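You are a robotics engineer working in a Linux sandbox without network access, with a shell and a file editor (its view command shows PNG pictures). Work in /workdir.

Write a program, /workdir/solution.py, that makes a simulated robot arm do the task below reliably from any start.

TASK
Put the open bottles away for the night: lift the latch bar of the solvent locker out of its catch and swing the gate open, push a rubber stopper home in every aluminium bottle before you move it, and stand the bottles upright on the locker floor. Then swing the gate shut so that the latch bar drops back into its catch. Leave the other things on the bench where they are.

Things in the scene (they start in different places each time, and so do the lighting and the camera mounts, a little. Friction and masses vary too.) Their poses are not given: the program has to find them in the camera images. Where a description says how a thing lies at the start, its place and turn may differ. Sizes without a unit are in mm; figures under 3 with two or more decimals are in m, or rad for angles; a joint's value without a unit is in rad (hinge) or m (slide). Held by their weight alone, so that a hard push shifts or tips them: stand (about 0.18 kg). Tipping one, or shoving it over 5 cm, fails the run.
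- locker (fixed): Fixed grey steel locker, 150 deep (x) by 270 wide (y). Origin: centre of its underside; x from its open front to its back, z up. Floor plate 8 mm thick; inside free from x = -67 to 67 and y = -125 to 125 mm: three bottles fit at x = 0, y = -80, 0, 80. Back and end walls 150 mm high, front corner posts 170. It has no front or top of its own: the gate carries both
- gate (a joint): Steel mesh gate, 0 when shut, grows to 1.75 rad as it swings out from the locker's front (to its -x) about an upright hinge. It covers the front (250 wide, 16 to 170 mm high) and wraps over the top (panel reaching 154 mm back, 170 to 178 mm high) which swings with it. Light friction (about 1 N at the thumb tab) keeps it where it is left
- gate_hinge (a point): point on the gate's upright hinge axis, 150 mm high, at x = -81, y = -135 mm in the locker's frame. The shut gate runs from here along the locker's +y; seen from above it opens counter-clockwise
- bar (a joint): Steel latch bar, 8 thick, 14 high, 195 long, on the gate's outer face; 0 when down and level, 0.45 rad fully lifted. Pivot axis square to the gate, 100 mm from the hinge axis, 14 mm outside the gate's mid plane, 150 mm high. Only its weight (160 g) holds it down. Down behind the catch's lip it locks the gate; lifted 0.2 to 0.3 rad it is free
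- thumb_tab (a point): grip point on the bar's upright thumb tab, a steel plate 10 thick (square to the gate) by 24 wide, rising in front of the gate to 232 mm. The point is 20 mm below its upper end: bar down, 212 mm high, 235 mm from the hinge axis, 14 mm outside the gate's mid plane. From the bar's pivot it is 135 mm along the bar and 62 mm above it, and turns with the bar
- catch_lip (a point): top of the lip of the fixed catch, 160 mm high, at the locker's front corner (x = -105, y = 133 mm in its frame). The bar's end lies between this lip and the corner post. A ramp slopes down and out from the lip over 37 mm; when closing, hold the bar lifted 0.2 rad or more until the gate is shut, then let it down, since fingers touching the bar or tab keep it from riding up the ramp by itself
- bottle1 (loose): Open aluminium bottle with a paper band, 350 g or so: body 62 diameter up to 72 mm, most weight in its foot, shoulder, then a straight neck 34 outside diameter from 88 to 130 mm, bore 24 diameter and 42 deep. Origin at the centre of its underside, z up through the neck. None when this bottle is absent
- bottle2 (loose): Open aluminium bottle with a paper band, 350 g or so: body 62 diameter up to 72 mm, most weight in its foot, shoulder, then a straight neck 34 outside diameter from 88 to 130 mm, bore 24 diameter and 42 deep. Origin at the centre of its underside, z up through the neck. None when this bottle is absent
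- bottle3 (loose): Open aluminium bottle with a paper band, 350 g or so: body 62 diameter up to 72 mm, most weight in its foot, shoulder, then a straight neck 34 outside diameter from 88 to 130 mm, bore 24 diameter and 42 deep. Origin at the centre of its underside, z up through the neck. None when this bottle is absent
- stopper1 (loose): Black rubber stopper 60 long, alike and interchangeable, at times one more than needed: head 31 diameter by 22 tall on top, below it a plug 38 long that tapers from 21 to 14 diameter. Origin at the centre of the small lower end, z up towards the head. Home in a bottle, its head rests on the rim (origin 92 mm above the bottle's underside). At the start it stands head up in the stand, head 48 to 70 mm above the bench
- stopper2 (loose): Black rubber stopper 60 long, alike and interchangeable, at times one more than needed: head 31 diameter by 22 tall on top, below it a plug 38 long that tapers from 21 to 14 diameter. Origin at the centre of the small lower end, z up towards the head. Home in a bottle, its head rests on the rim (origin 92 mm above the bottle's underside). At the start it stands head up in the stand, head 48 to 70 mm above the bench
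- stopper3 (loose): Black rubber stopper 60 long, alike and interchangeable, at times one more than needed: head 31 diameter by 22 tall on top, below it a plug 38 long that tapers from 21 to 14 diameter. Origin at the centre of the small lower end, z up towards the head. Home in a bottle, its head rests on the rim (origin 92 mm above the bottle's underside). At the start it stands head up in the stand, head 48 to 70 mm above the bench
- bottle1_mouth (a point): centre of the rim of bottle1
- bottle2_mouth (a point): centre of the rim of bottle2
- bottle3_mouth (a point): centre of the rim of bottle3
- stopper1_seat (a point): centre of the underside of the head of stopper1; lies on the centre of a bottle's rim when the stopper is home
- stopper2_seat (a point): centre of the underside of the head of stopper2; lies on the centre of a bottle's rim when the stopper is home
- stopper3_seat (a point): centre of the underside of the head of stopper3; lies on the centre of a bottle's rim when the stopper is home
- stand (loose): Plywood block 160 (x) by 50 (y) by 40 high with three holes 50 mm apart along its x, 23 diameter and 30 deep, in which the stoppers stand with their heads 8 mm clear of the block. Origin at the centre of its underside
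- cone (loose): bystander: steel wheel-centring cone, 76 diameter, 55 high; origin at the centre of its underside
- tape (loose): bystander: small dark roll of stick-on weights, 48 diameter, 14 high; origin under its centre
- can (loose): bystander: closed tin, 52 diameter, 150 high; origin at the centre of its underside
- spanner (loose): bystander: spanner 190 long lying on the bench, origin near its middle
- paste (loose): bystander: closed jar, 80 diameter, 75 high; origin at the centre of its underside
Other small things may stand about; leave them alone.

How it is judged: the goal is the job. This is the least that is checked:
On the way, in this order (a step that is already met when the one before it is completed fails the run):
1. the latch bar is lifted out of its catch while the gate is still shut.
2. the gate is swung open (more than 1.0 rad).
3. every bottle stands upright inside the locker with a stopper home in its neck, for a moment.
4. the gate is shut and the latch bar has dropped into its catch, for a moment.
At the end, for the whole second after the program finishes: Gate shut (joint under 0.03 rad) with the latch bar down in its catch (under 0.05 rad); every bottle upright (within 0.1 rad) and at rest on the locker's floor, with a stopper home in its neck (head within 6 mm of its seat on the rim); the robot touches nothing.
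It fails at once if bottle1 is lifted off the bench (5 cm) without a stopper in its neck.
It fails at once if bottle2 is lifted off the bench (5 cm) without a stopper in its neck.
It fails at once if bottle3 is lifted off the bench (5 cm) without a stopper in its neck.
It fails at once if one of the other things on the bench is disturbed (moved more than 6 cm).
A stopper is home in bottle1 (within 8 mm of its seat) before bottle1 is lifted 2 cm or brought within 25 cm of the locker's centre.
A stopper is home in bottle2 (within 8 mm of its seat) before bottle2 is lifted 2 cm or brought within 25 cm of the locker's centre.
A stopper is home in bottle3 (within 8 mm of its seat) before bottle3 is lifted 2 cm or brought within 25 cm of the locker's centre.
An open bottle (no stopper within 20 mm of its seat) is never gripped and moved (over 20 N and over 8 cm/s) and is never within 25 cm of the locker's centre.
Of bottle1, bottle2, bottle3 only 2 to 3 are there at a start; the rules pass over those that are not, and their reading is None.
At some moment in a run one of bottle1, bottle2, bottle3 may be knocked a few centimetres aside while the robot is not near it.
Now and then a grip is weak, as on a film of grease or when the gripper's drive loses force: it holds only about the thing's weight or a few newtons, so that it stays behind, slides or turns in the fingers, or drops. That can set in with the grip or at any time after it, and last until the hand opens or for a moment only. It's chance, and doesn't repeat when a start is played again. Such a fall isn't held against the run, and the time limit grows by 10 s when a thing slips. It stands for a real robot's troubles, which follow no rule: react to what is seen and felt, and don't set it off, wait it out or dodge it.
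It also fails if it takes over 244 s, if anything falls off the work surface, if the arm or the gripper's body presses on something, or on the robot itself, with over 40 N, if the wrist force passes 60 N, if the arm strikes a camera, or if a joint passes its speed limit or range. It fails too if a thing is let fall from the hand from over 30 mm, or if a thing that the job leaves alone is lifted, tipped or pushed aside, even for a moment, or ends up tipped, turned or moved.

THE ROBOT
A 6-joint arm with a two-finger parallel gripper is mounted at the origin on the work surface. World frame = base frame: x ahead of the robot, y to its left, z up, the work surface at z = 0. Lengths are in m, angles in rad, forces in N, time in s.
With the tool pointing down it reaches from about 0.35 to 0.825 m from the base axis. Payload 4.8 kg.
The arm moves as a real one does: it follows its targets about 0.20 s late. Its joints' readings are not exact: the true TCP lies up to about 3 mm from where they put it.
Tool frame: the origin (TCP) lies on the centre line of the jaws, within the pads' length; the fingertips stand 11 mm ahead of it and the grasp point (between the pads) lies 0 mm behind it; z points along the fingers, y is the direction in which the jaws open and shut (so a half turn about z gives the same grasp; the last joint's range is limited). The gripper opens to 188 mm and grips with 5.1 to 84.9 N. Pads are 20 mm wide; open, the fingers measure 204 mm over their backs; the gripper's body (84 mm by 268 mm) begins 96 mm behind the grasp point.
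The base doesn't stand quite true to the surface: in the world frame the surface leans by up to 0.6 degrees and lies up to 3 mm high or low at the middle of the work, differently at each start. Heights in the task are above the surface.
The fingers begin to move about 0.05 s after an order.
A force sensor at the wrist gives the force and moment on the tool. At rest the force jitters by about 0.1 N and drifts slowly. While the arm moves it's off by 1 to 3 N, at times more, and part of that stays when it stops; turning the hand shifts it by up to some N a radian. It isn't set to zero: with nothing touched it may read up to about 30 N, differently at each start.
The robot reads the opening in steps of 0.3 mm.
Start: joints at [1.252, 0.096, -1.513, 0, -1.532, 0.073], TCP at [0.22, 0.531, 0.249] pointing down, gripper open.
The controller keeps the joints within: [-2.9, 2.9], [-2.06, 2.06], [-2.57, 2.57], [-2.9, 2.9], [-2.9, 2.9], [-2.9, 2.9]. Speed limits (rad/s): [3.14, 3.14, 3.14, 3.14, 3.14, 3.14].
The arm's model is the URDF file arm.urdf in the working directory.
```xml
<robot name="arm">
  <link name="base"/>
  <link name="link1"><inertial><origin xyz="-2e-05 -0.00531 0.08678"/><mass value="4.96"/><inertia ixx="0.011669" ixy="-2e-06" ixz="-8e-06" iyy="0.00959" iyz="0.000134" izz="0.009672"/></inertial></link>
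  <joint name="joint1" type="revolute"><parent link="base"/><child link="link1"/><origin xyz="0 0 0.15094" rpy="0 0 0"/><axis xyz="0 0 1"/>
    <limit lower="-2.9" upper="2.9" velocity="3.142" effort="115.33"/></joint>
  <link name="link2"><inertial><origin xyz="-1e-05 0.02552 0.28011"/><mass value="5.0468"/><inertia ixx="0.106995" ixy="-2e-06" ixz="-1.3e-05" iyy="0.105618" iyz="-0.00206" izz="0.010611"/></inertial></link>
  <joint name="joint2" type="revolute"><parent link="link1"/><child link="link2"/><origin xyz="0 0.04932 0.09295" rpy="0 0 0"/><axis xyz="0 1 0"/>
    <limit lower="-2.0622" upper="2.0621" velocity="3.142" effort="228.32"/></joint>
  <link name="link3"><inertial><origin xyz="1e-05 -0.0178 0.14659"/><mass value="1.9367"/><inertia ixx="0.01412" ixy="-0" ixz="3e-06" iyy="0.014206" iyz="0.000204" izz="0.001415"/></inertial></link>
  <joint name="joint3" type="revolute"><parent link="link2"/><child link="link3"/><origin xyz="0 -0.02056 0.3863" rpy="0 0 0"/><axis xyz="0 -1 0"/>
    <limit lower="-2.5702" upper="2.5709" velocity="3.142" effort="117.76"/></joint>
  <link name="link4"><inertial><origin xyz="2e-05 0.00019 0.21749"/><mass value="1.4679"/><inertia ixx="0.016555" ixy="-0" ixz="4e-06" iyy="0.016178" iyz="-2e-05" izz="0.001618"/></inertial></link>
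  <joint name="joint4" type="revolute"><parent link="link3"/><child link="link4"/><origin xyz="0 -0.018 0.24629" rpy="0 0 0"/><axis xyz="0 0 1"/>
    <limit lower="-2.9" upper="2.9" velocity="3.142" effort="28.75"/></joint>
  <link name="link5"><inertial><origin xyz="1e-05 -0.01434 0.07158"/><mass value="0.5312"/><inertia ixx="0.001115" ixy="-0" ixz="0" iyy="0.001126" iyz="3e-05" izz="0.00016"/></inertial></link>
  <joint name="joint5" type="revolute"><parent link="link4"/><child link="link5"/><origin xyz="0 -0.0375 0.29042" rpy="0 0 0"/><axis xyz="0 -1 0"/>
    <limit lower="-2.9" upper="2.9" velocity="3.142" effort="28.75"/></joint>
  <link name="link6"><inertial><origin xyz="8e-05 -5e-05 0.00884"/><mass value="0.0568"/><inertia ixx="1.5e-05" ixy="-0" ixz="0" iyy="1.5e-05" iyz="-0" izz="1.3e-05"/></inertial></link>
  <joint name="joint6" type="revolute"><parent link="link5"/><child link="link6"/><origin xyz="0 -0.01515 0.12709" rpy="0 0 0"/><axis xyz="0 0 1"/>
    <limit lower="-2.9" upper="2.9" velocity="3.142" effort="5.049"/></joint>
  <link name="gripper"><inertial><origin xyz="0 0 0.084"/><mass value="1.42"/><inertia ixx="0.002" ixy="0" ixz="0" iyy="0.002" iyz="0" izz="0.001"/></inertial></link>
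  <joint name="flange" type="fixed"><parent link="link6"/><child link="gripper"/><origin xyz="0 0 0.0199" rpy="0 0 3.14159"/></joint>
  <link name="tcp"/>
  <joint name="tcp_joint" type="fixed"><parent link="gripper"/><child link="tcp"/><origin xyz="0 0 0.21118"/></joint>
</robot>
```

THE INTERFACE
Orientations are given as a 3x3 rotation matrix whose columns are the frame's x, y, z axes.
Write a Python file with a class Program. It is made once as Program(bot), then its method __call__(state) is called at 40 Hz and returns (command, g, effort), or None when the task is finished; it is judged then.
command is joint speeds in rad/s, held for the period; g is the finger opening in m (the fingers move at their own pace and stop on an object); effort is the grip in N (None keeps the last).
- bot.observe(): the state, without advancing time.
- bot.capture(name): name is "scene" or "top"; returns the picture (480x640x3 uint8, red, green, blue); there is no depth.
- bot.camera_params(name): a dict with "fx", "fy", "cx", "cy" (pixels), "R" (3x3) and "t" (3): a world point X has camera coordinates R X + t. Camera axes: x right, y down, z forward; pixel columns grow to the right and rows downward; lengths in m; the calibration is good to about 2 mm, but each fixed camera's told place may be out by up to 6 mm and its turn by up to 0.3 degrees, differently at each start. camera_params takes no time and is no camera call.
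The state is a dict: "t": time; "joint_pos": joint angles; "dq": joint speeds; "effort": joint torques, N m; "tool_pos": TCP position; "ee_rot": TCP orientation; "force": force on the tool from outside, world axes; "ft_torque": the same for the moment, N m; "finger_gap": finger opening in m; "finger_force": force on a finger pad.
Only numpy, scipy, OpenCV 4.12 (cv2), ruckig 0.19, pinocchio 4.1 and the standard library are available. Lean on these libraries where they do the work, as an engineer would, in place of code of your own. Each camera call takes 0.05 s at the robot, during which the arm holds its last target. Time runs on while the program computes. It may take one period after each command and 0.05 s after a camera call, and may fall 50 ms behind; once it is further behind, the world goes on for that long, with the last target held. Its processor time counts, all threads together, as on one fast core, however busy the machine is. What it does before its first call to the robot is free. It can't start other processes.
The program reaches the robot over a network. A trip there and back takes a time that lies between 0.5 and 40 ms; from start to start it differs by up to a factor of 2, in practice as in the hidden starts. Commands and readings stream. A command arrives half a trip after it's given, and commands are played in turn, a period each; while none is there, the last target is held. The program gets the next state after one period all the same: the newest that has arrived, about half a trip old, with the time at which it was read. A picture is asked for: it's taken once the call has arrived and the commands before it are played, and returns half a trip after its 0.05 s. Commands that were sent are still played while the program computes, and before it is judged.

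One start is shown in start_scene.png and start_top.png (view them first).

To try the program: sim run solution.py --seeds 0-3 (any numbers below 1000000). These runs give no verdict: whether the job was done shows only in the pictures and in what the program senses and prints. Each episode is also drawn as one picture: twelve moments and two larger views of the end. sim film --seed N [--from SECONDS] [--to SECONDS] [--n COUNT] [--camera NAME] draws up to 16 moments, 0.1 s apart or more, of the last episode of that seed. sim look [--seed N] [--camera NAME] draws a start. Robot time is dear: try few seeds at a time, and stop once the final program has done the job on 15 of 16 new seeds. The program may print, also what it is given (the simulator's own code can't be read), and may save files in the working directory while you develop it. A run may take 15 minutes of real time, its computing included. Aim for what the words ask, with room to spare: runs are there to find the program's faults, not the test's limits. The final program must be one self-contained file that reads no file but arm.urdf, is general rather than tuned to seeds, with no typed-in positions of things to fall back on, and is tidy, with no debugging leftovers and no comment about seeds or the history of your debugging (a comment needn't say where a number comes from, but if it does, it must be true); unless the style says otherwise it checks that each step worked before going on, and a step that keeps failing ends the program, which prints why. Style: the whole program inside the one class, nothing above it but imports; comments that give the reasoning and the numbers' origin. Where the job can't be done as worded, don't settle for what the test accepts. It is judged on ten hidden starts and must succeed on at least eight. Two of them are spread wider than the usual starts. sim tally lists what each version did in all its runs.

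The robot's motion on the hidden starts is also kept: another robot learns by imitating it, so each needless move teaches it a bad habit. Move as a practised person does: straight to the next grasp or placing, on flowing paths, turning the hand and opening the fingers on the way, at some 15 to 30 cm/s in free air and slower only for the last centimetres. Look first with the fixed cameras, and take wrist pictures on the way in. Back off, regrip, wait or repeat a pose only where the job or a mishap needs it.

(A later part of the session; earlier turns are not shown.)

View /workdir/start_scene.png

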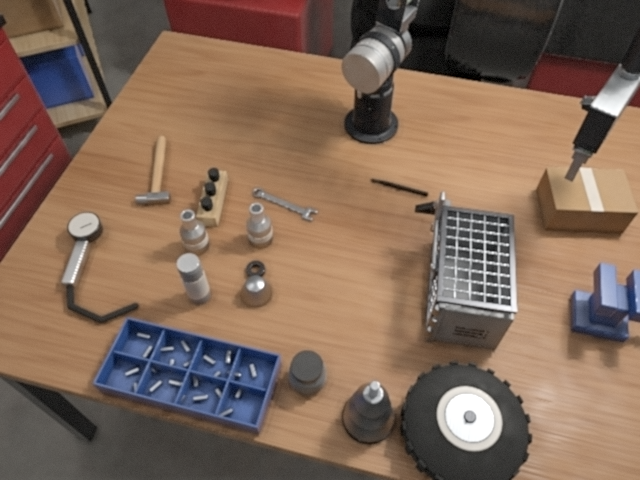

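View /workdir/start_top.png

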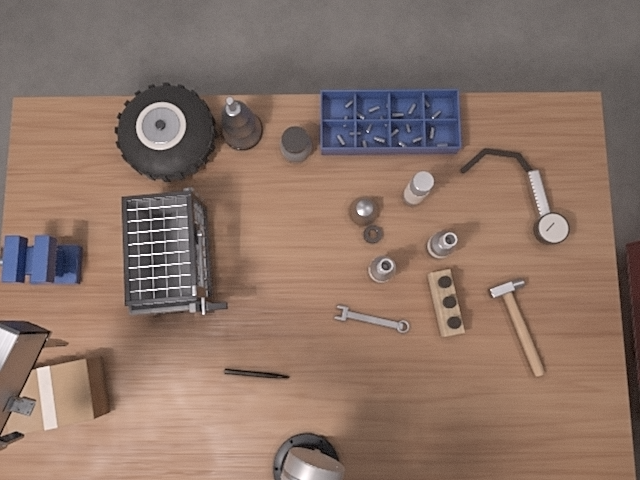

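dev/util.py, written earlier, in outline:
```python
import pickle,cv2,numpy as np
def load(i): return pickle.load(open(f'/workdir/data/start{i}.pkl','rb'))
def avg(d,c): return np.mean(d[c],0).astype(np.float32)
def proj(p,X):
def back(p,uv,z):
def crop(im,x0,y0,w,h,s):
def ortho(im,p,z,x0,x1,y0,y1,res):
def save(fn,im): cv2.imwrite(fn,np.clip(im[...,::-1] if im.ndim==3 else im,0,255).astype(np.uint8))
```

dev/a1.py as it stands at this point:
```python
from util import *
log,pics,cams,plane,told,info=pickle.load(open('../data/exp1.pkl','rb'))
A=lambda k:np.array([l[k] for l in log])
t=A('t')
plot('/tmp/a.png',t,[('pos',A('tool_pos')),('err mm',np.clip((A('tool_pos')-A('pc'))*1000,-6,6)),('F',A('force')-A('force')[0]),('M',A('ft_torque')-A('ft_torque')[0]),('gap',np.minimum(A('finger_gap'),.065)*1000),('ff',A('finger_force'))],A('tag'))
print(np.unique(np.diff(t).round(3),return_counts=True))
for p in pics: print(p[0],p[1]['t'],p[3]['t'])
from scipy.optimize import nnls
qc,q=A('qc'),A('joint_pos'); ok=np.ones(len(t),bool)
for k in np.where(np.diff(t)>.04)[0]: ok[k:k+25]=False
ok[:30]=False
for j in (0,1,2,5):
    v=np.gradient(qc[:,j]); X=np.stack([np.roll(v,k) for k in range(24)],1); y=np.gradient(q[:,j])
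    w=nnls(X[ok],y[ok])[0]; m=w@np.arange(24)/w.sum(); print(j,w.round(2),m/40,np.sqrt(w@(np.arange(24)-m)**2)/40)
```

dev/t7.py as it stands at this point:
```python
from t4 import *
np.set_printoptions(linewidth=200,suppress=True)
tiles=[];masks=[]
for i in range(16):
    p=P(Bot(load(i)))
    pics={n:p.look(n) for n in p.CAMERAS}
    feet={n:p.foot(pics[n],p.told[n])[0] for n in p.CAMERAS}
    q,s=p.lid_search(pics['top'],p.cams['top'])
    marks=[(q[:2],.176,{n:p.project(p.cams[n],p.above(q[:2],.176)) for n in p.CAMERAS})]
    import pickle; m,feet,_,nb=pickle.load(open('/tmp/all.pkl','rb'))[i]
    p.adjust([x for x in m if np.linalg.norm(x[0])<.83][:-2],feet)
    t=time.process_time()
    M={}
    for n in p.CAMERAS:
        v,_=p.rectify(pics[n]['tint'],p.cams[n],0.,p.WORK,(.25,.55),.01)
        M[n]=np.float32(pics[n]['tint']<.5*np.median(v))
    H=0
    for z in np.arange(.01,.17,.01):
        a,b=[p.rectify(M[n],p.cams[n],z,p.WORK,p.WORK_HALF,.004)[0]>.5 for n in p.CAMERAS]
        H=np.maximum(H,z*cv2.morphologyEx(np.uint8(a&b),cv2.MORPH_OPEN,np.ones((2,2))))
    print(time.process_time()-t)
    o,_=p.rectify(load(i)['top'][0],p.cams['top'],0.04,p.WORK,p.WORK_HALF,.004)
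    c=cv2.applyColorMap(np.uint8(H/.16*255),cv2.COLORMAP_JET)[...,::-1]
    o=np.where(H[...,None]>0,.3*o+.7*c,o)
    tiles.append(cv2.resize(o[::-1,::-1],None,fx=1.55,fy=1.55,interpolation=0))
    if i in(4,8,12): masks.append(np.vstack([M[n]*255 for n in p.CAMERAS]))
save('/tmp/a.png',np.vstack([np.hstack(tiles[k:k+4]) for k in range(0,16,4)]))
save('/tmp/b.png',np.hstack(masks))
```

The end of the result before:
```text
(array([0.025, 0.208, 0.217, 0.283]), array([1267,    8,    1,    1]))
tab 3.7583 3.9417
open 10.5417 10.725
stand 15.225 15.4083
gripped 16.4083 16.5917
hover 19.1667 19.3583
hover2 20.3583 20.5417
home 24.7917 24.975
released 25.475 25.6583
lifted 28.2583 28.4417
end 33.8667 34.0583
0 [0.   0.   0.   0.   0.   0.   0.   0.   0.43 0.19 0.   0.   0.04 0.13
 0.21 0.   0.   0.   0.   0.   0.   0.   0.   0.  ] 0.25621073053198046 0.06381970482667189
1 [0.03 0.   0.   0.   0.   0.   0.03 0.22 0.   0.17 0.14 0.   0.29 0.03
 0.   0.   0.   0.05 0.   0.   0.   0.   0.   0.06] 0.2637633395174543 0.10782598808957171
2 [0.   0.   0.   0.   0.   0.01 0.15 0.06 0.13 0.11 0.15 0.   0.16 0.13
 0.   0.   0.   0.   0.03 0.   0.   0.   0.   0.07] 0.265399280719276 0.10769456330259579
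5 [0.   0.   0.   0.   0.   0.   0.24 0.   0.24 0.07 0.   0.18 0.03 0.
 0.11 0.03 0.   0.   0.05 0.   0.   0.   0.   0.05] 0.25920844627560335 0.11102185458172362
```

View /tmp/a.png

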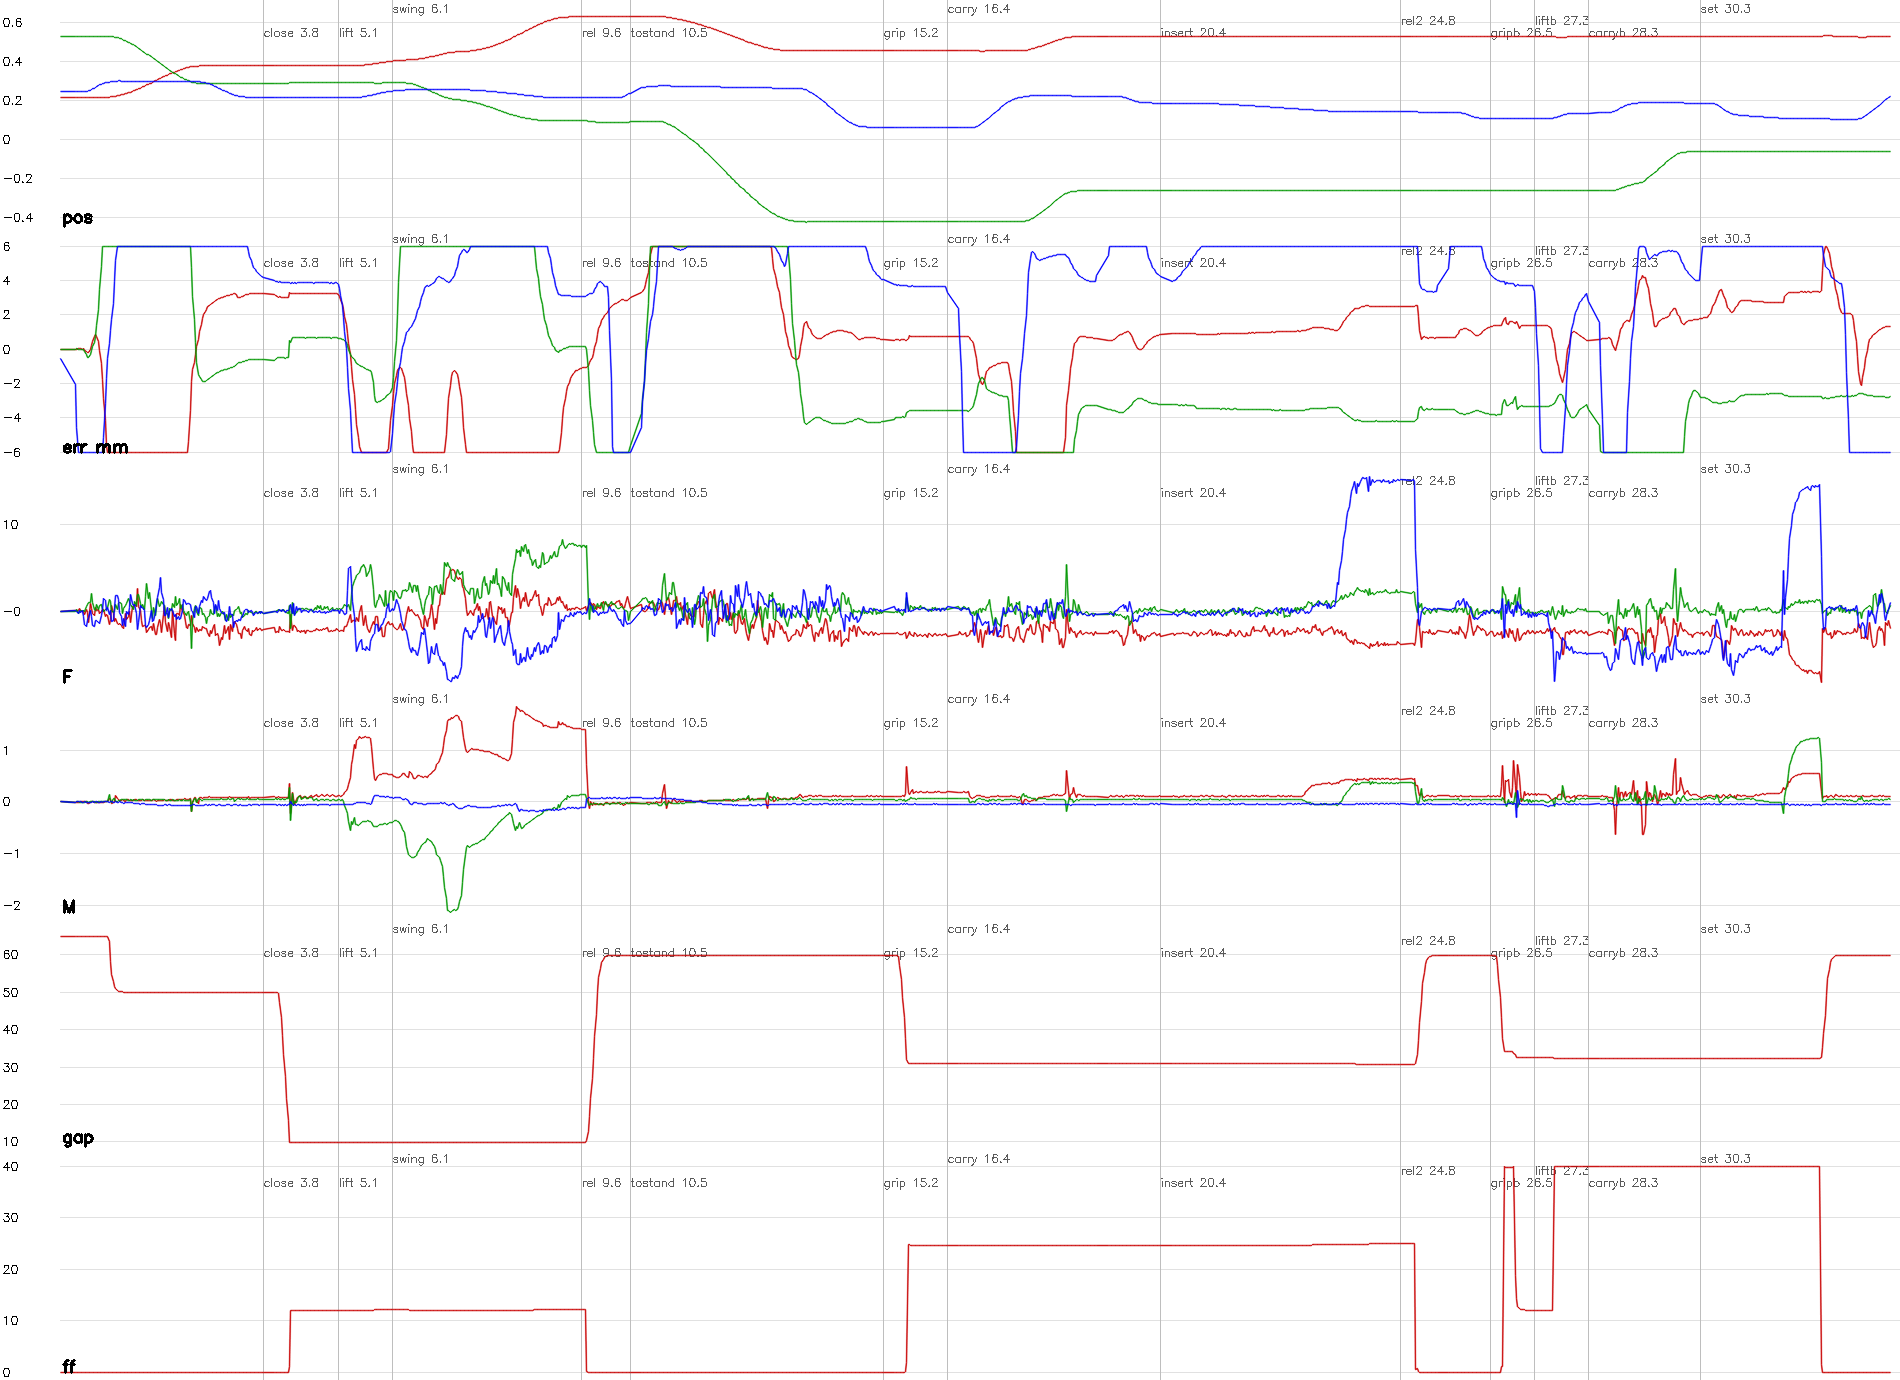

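```bash
cd /workdir/dev; cat > a2.py <<'E'
from util import *
log,pics,cams,plane,told,info=pickle.load(open('../data/exp1.pkl','rb'))
A=lambda k:np.array([l[k] for l in log])
t=A('t'); qc,q=A('qc'),A('joint_pos')
plot('/tmp/a.png',t,[('q%d'%j,np.c_[np.clip((q-np.roll(qc,10,0))[:,j]*1000,-12,12),np.sign(np.gradient(np.roll(qc,10,0)[:,j]).round(5))]) for j in range(6)],A('tag'),h=170)
T=[]
for tag,st,ims,st2 in pics:
    c=cams['scene'];u,v=proj(c,st['tool_pos']).astype(int); s=6
    im=crop(ims['scene'],u-30,v-50,60,100,s)
    for d in([0,0,0],[0,0,.096]):
        p=(proj(c,st['tool_pos']+d)-(u-30,v-50)+.5)*s; cv2.circle(im,tuple(p.astype(int)),3,(0,255,0))
    cv2.putText(im,tag,(5,20),0,.7,(0,255,0),2);T.append(im)
cv2.imwrite('/tmp/b.png',np.vstack([np.hstack(T[:5]),np.hstack(T[5:])]))
E
python3 a2.py
```

View /tmp/a.png

View /tmp/b.png

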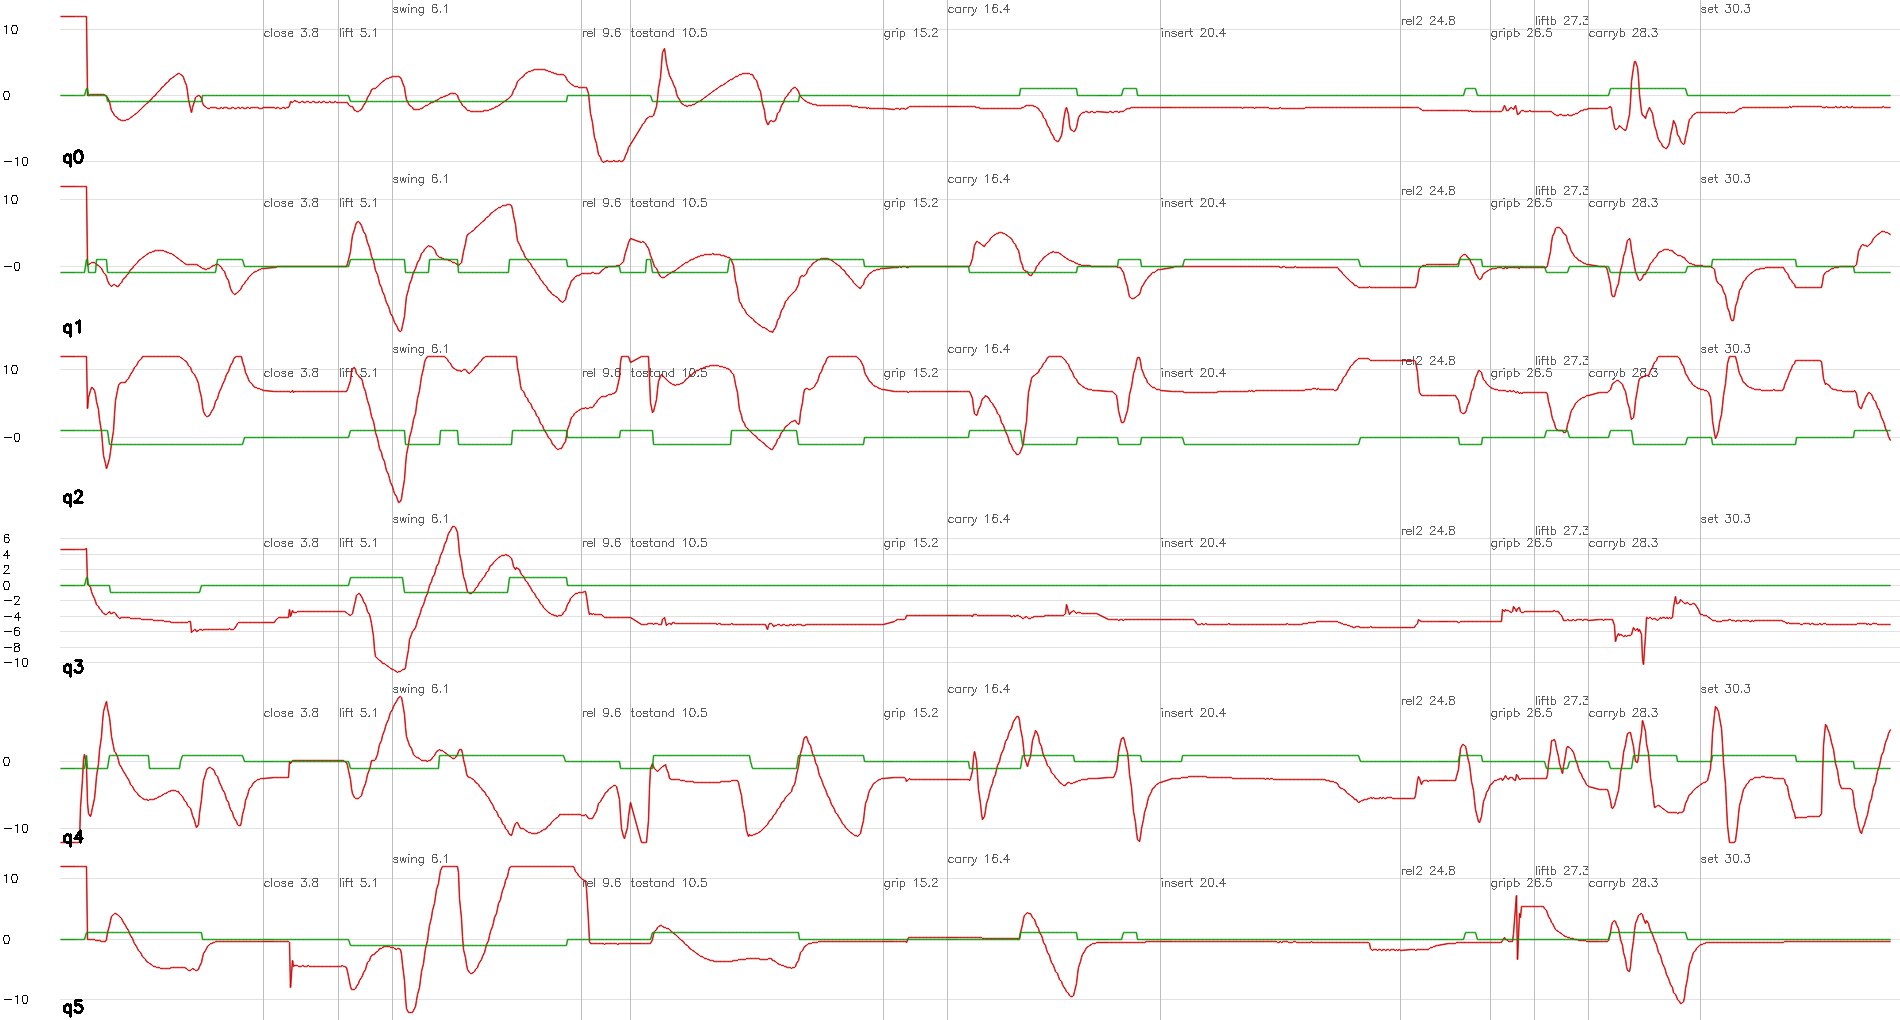

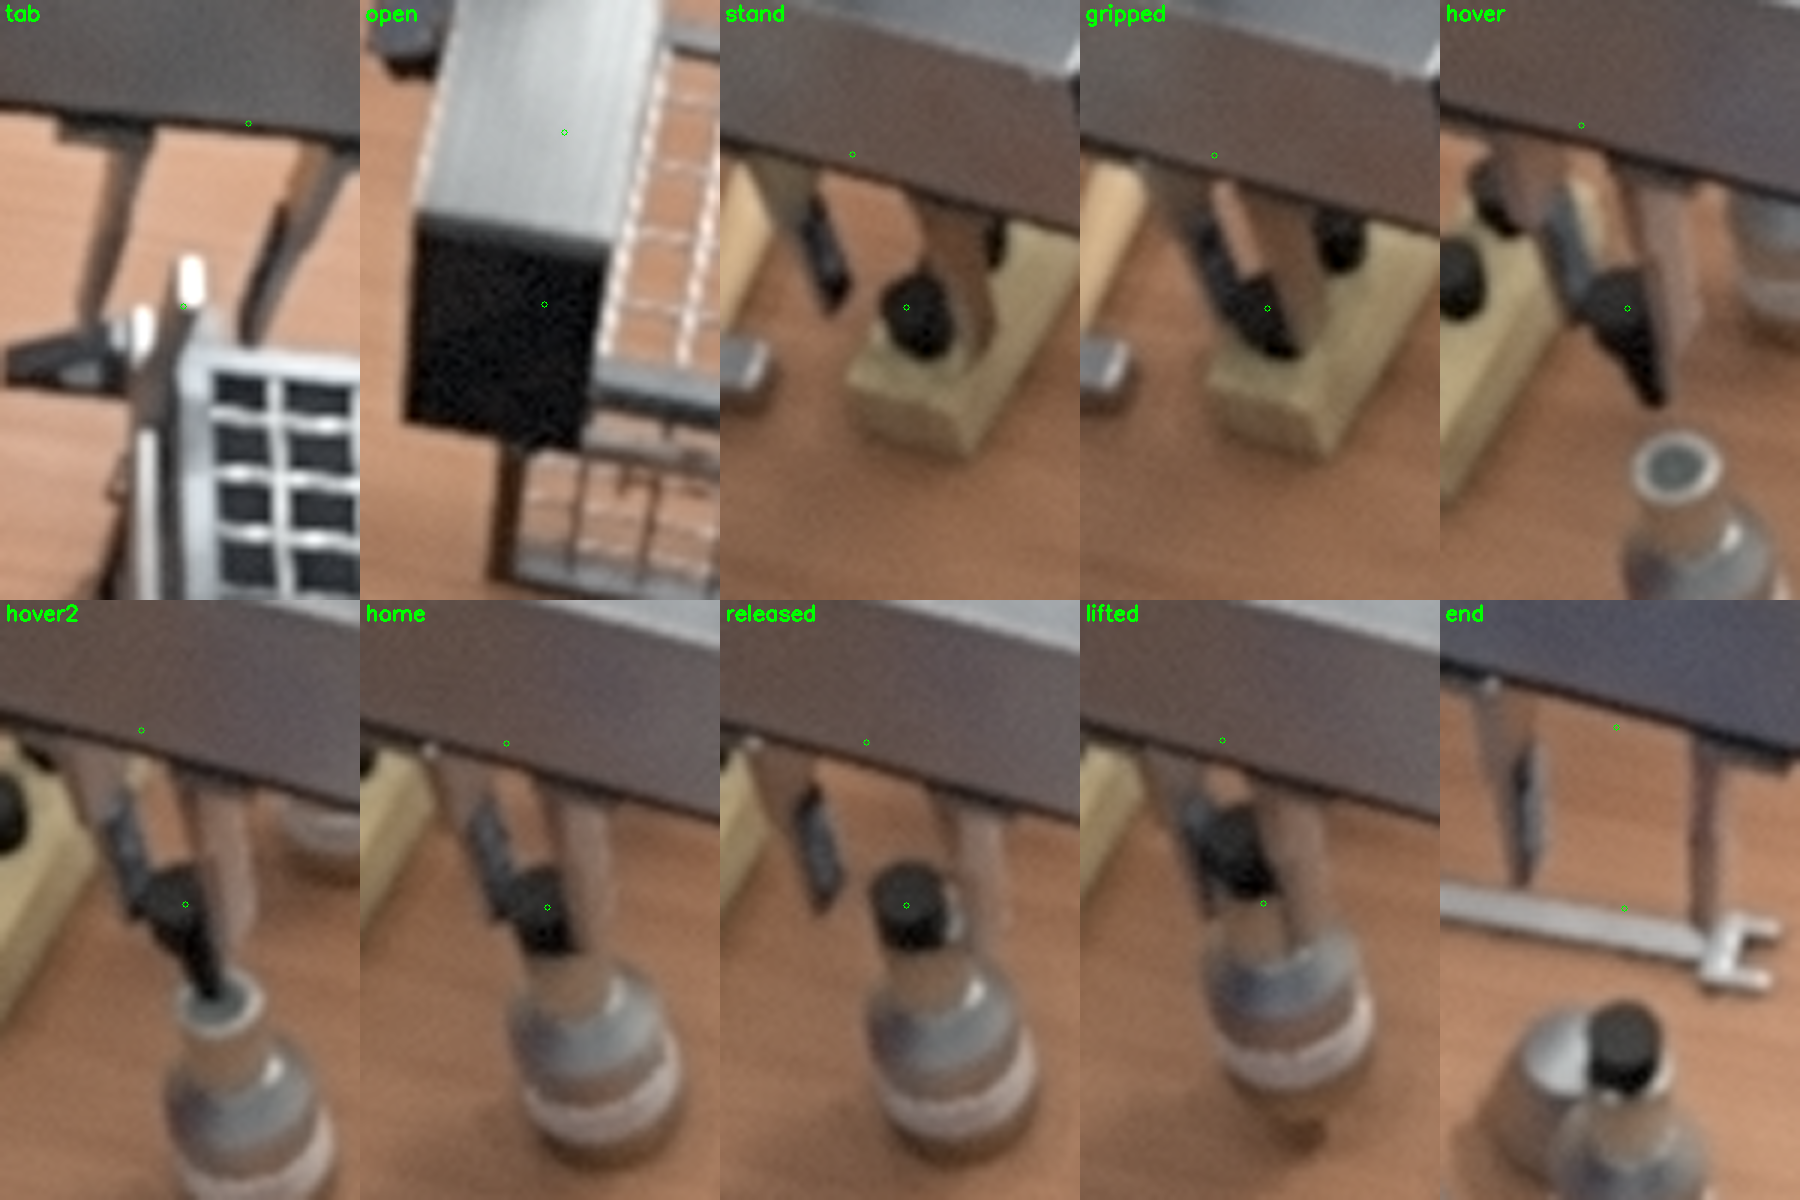

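```bash
cd /workdir/dev; cat > a3.py <<'E'
from util import *
log,pics,cams,plane,told,info=pickle.load(open('../data/exp1.pkl','rb'))
f0=log[0]
log=[l for l in log if 22<l['t']<29]
A=lambda k:np.array([l[k] for l in log])
t=A('t'); 
plot('/tmp/a.png',t,[('z',np.c_[A('tool_pos')[:,2],A('pc')[:,2]+.0038]*1000),('xy',(A('tool_pos')-A('tool_pos')[0])[:,:2]*1000),('F',A('force')-A('force')[0]),('M',A('ft_torque')-A('ft_torque')[0]),('gap',np.minimum(A('finger_gap'),.036)*1000),('ff',A('finger_force'))],A('tag'),h=200)
for l in log:
    if 23.1<l['t']<24.1: print(round(l['t'],2),(l['tool_pos']*1000).round(1),(l['force']-log[0]['force']).round(1),(l['ft_torque']-log[0]['ft_torque']).round(2))
E
python3 a3.py
```

View /tmp/a.png

```text
23.12 [ 529.6 -263.2  153.2] [0.4 0.8 0.5] [ 0.16 -0.06 -0.  ]
23.14 [ 529.6 -263.2  152.7] [0.5 0.9 0.8] [ 0.2  -0.08  0.  ]
23.17 [ 529.6 -263.2  152.3] [1.1 0.5 1.1] [ 0.21 -0.07  0.01]
23.19 [ 529.6 -263.2  151.9] [1.  0.7 1.1] [ 0.21 -0.09  0.  ]
23.22 [ 529.6 -263.2  151.4] [1.3 0.7 1.2] [ 0.22 -0.09 -0.  ]
23.24 [ 529.6 -263.2  150.9] [0.8 0.8 1.4] [ 0.23 -0.09  0.  ]
23.27 [ 529.6 -263.2  150.5] [0.7 1.1 1.2] [ 0.23 -0.1  -0.  ]
23.29 [ 529.6 -263.2  150. ] [0.8 0.8 1.7] [ 0.22 -0.09  0.  ]
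23.32 [ 529.6 -263.2  149.6] [0.4 0.8 1.4] [ 0.23 -0.09  0.01]
23.34 [ 529.6 -263.2  149.1] [-0.   0.8  1.3] [ 0.25 -0.09 -0.  ]
23.37 [ 529.6 -263.2  148.7] [0.5 0.6 1.3] [ 0.24 -0.08 -0.  ]
23.39 [ 529.6 -263.2  148.3] [0.4 0.7 1.3] [ 0.24 -0.09  0.01]
23.42 [ 529.6 -263.2  147.8] [0.6 1.1 1.4] [ 0.24 -0.08  0.  ]
23.44 [ 529.6 -263.1  147.4] [0.6 0.8 0.9] [ 0.24 -0.09  0.  ]
23.47 [ 529.5 -263.1  147. ] [0.8 0.7 1.4] [ 0.26 -0.09  0.  ]
23.49 [ 529.5 -263.1  146.6] [0.9 0.2 0.9] [ 0.25 -0.09  0.  ]
23.52 [ 529.5 -263.1  146.2] [1.  0.8 1. ] [ 0.23 -0.09  0.  ]
23.54 [ 529.5 -263.1  145.8] [0.6 1.1 1.2] [ 0.25 -0.09  0.01]
23.57 [ 529.5 -263.1  145.4] [0.2 1.  1.1] [ 0.25 -0.09  0.01]
23.59 [ 529.4 -263.1  145. ] [0.4 0.9 1.6] [ 0.24 -0.09  0.01]
23.62 [ 529.4 -263.1  144.7] [0.7 1.1 3.9] [ 0.26 -0.12  0.01]
23.64 [ 529.5 -263.1  144.7] [0.4 1.1 3.7] [ 0.25 -0.1  -0.  ]
23.67 [ 529.6 -263.2  144.6] [0.2 1.3 5.3] [ 0.28 -0.05  0.01]
23.69 [ 529.7 -263.2  144.6] [0.6 1.7 6.4] [ 0.29 -0.03  0.01]
23.72 [ 529.9 -263.3  144.6] [0.1 1.2 7.5] [0.3  0.01 0.01]
23.74 [ 530.  -263.4  144.5] [0.  1.4 8.8] [0.31 0.06 0.  ]
23.77 [ 530.1 -263.4  144.5] [ 0.3  1.8 10. ] [ 0.32  0.1  -0.  ]
23.79 [ 530.2 -263.5  144.5] [-0.2  1.6 11.1] [ 0.32  0.13 -0.01]
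23.82 [ 530.3 -263.6  144.5] [-0.5  1.5 12. ] [0.32 0.16 0.  ]
23.84 [ 530.4 -263.6  144.4] [-0.6  1.7 12.6] [ 0.32  0.19 -0.01]
23.87 [ 530.5 -263.7  144.4] [-0.8  2.1 13.6] [ 0.32  0.24 -0.01]
23.89 [ 530.5 -263.7  144.4] [-0.6  1.9 14.4] [ 0.32  0.26 -0.01]
23.92 [ 530.6 -263.8  144.4] [-1.   1.7 15. ] [ 0.3  0.3 -0. ]
23.94 [ 530.7 -263.8  144.4] [-0.5  2.  15.5] [ 0.31  0.31 -0.  ]
23.97 [ 530.7 -263.8  144.2] [-0.5  2.4 14.2] [0.29 0.29 0.01]
23.99 [ 530.7 -263.8  144.1] [-0.9  2.6 15.3] [0.34 0.31 0.01]
24.02 [ 530.7 -263.8  144. ] [-0.8  2.4 15. ] [0.33 0.3  0.01]
24.04 [ 530.8 -263.9  144. ] [-0.9  2.3 15.6] [0.33 0.31 0.01]
24.07 [ 530.8 -263.9  144. ] [-0.8  2.1 15.7] [0.32 0.32 0.  ]
24.09 [ 530.8 -263.9  144. ] [-0.9  2.3 16. ] [0.32 0.34 0.01]
```

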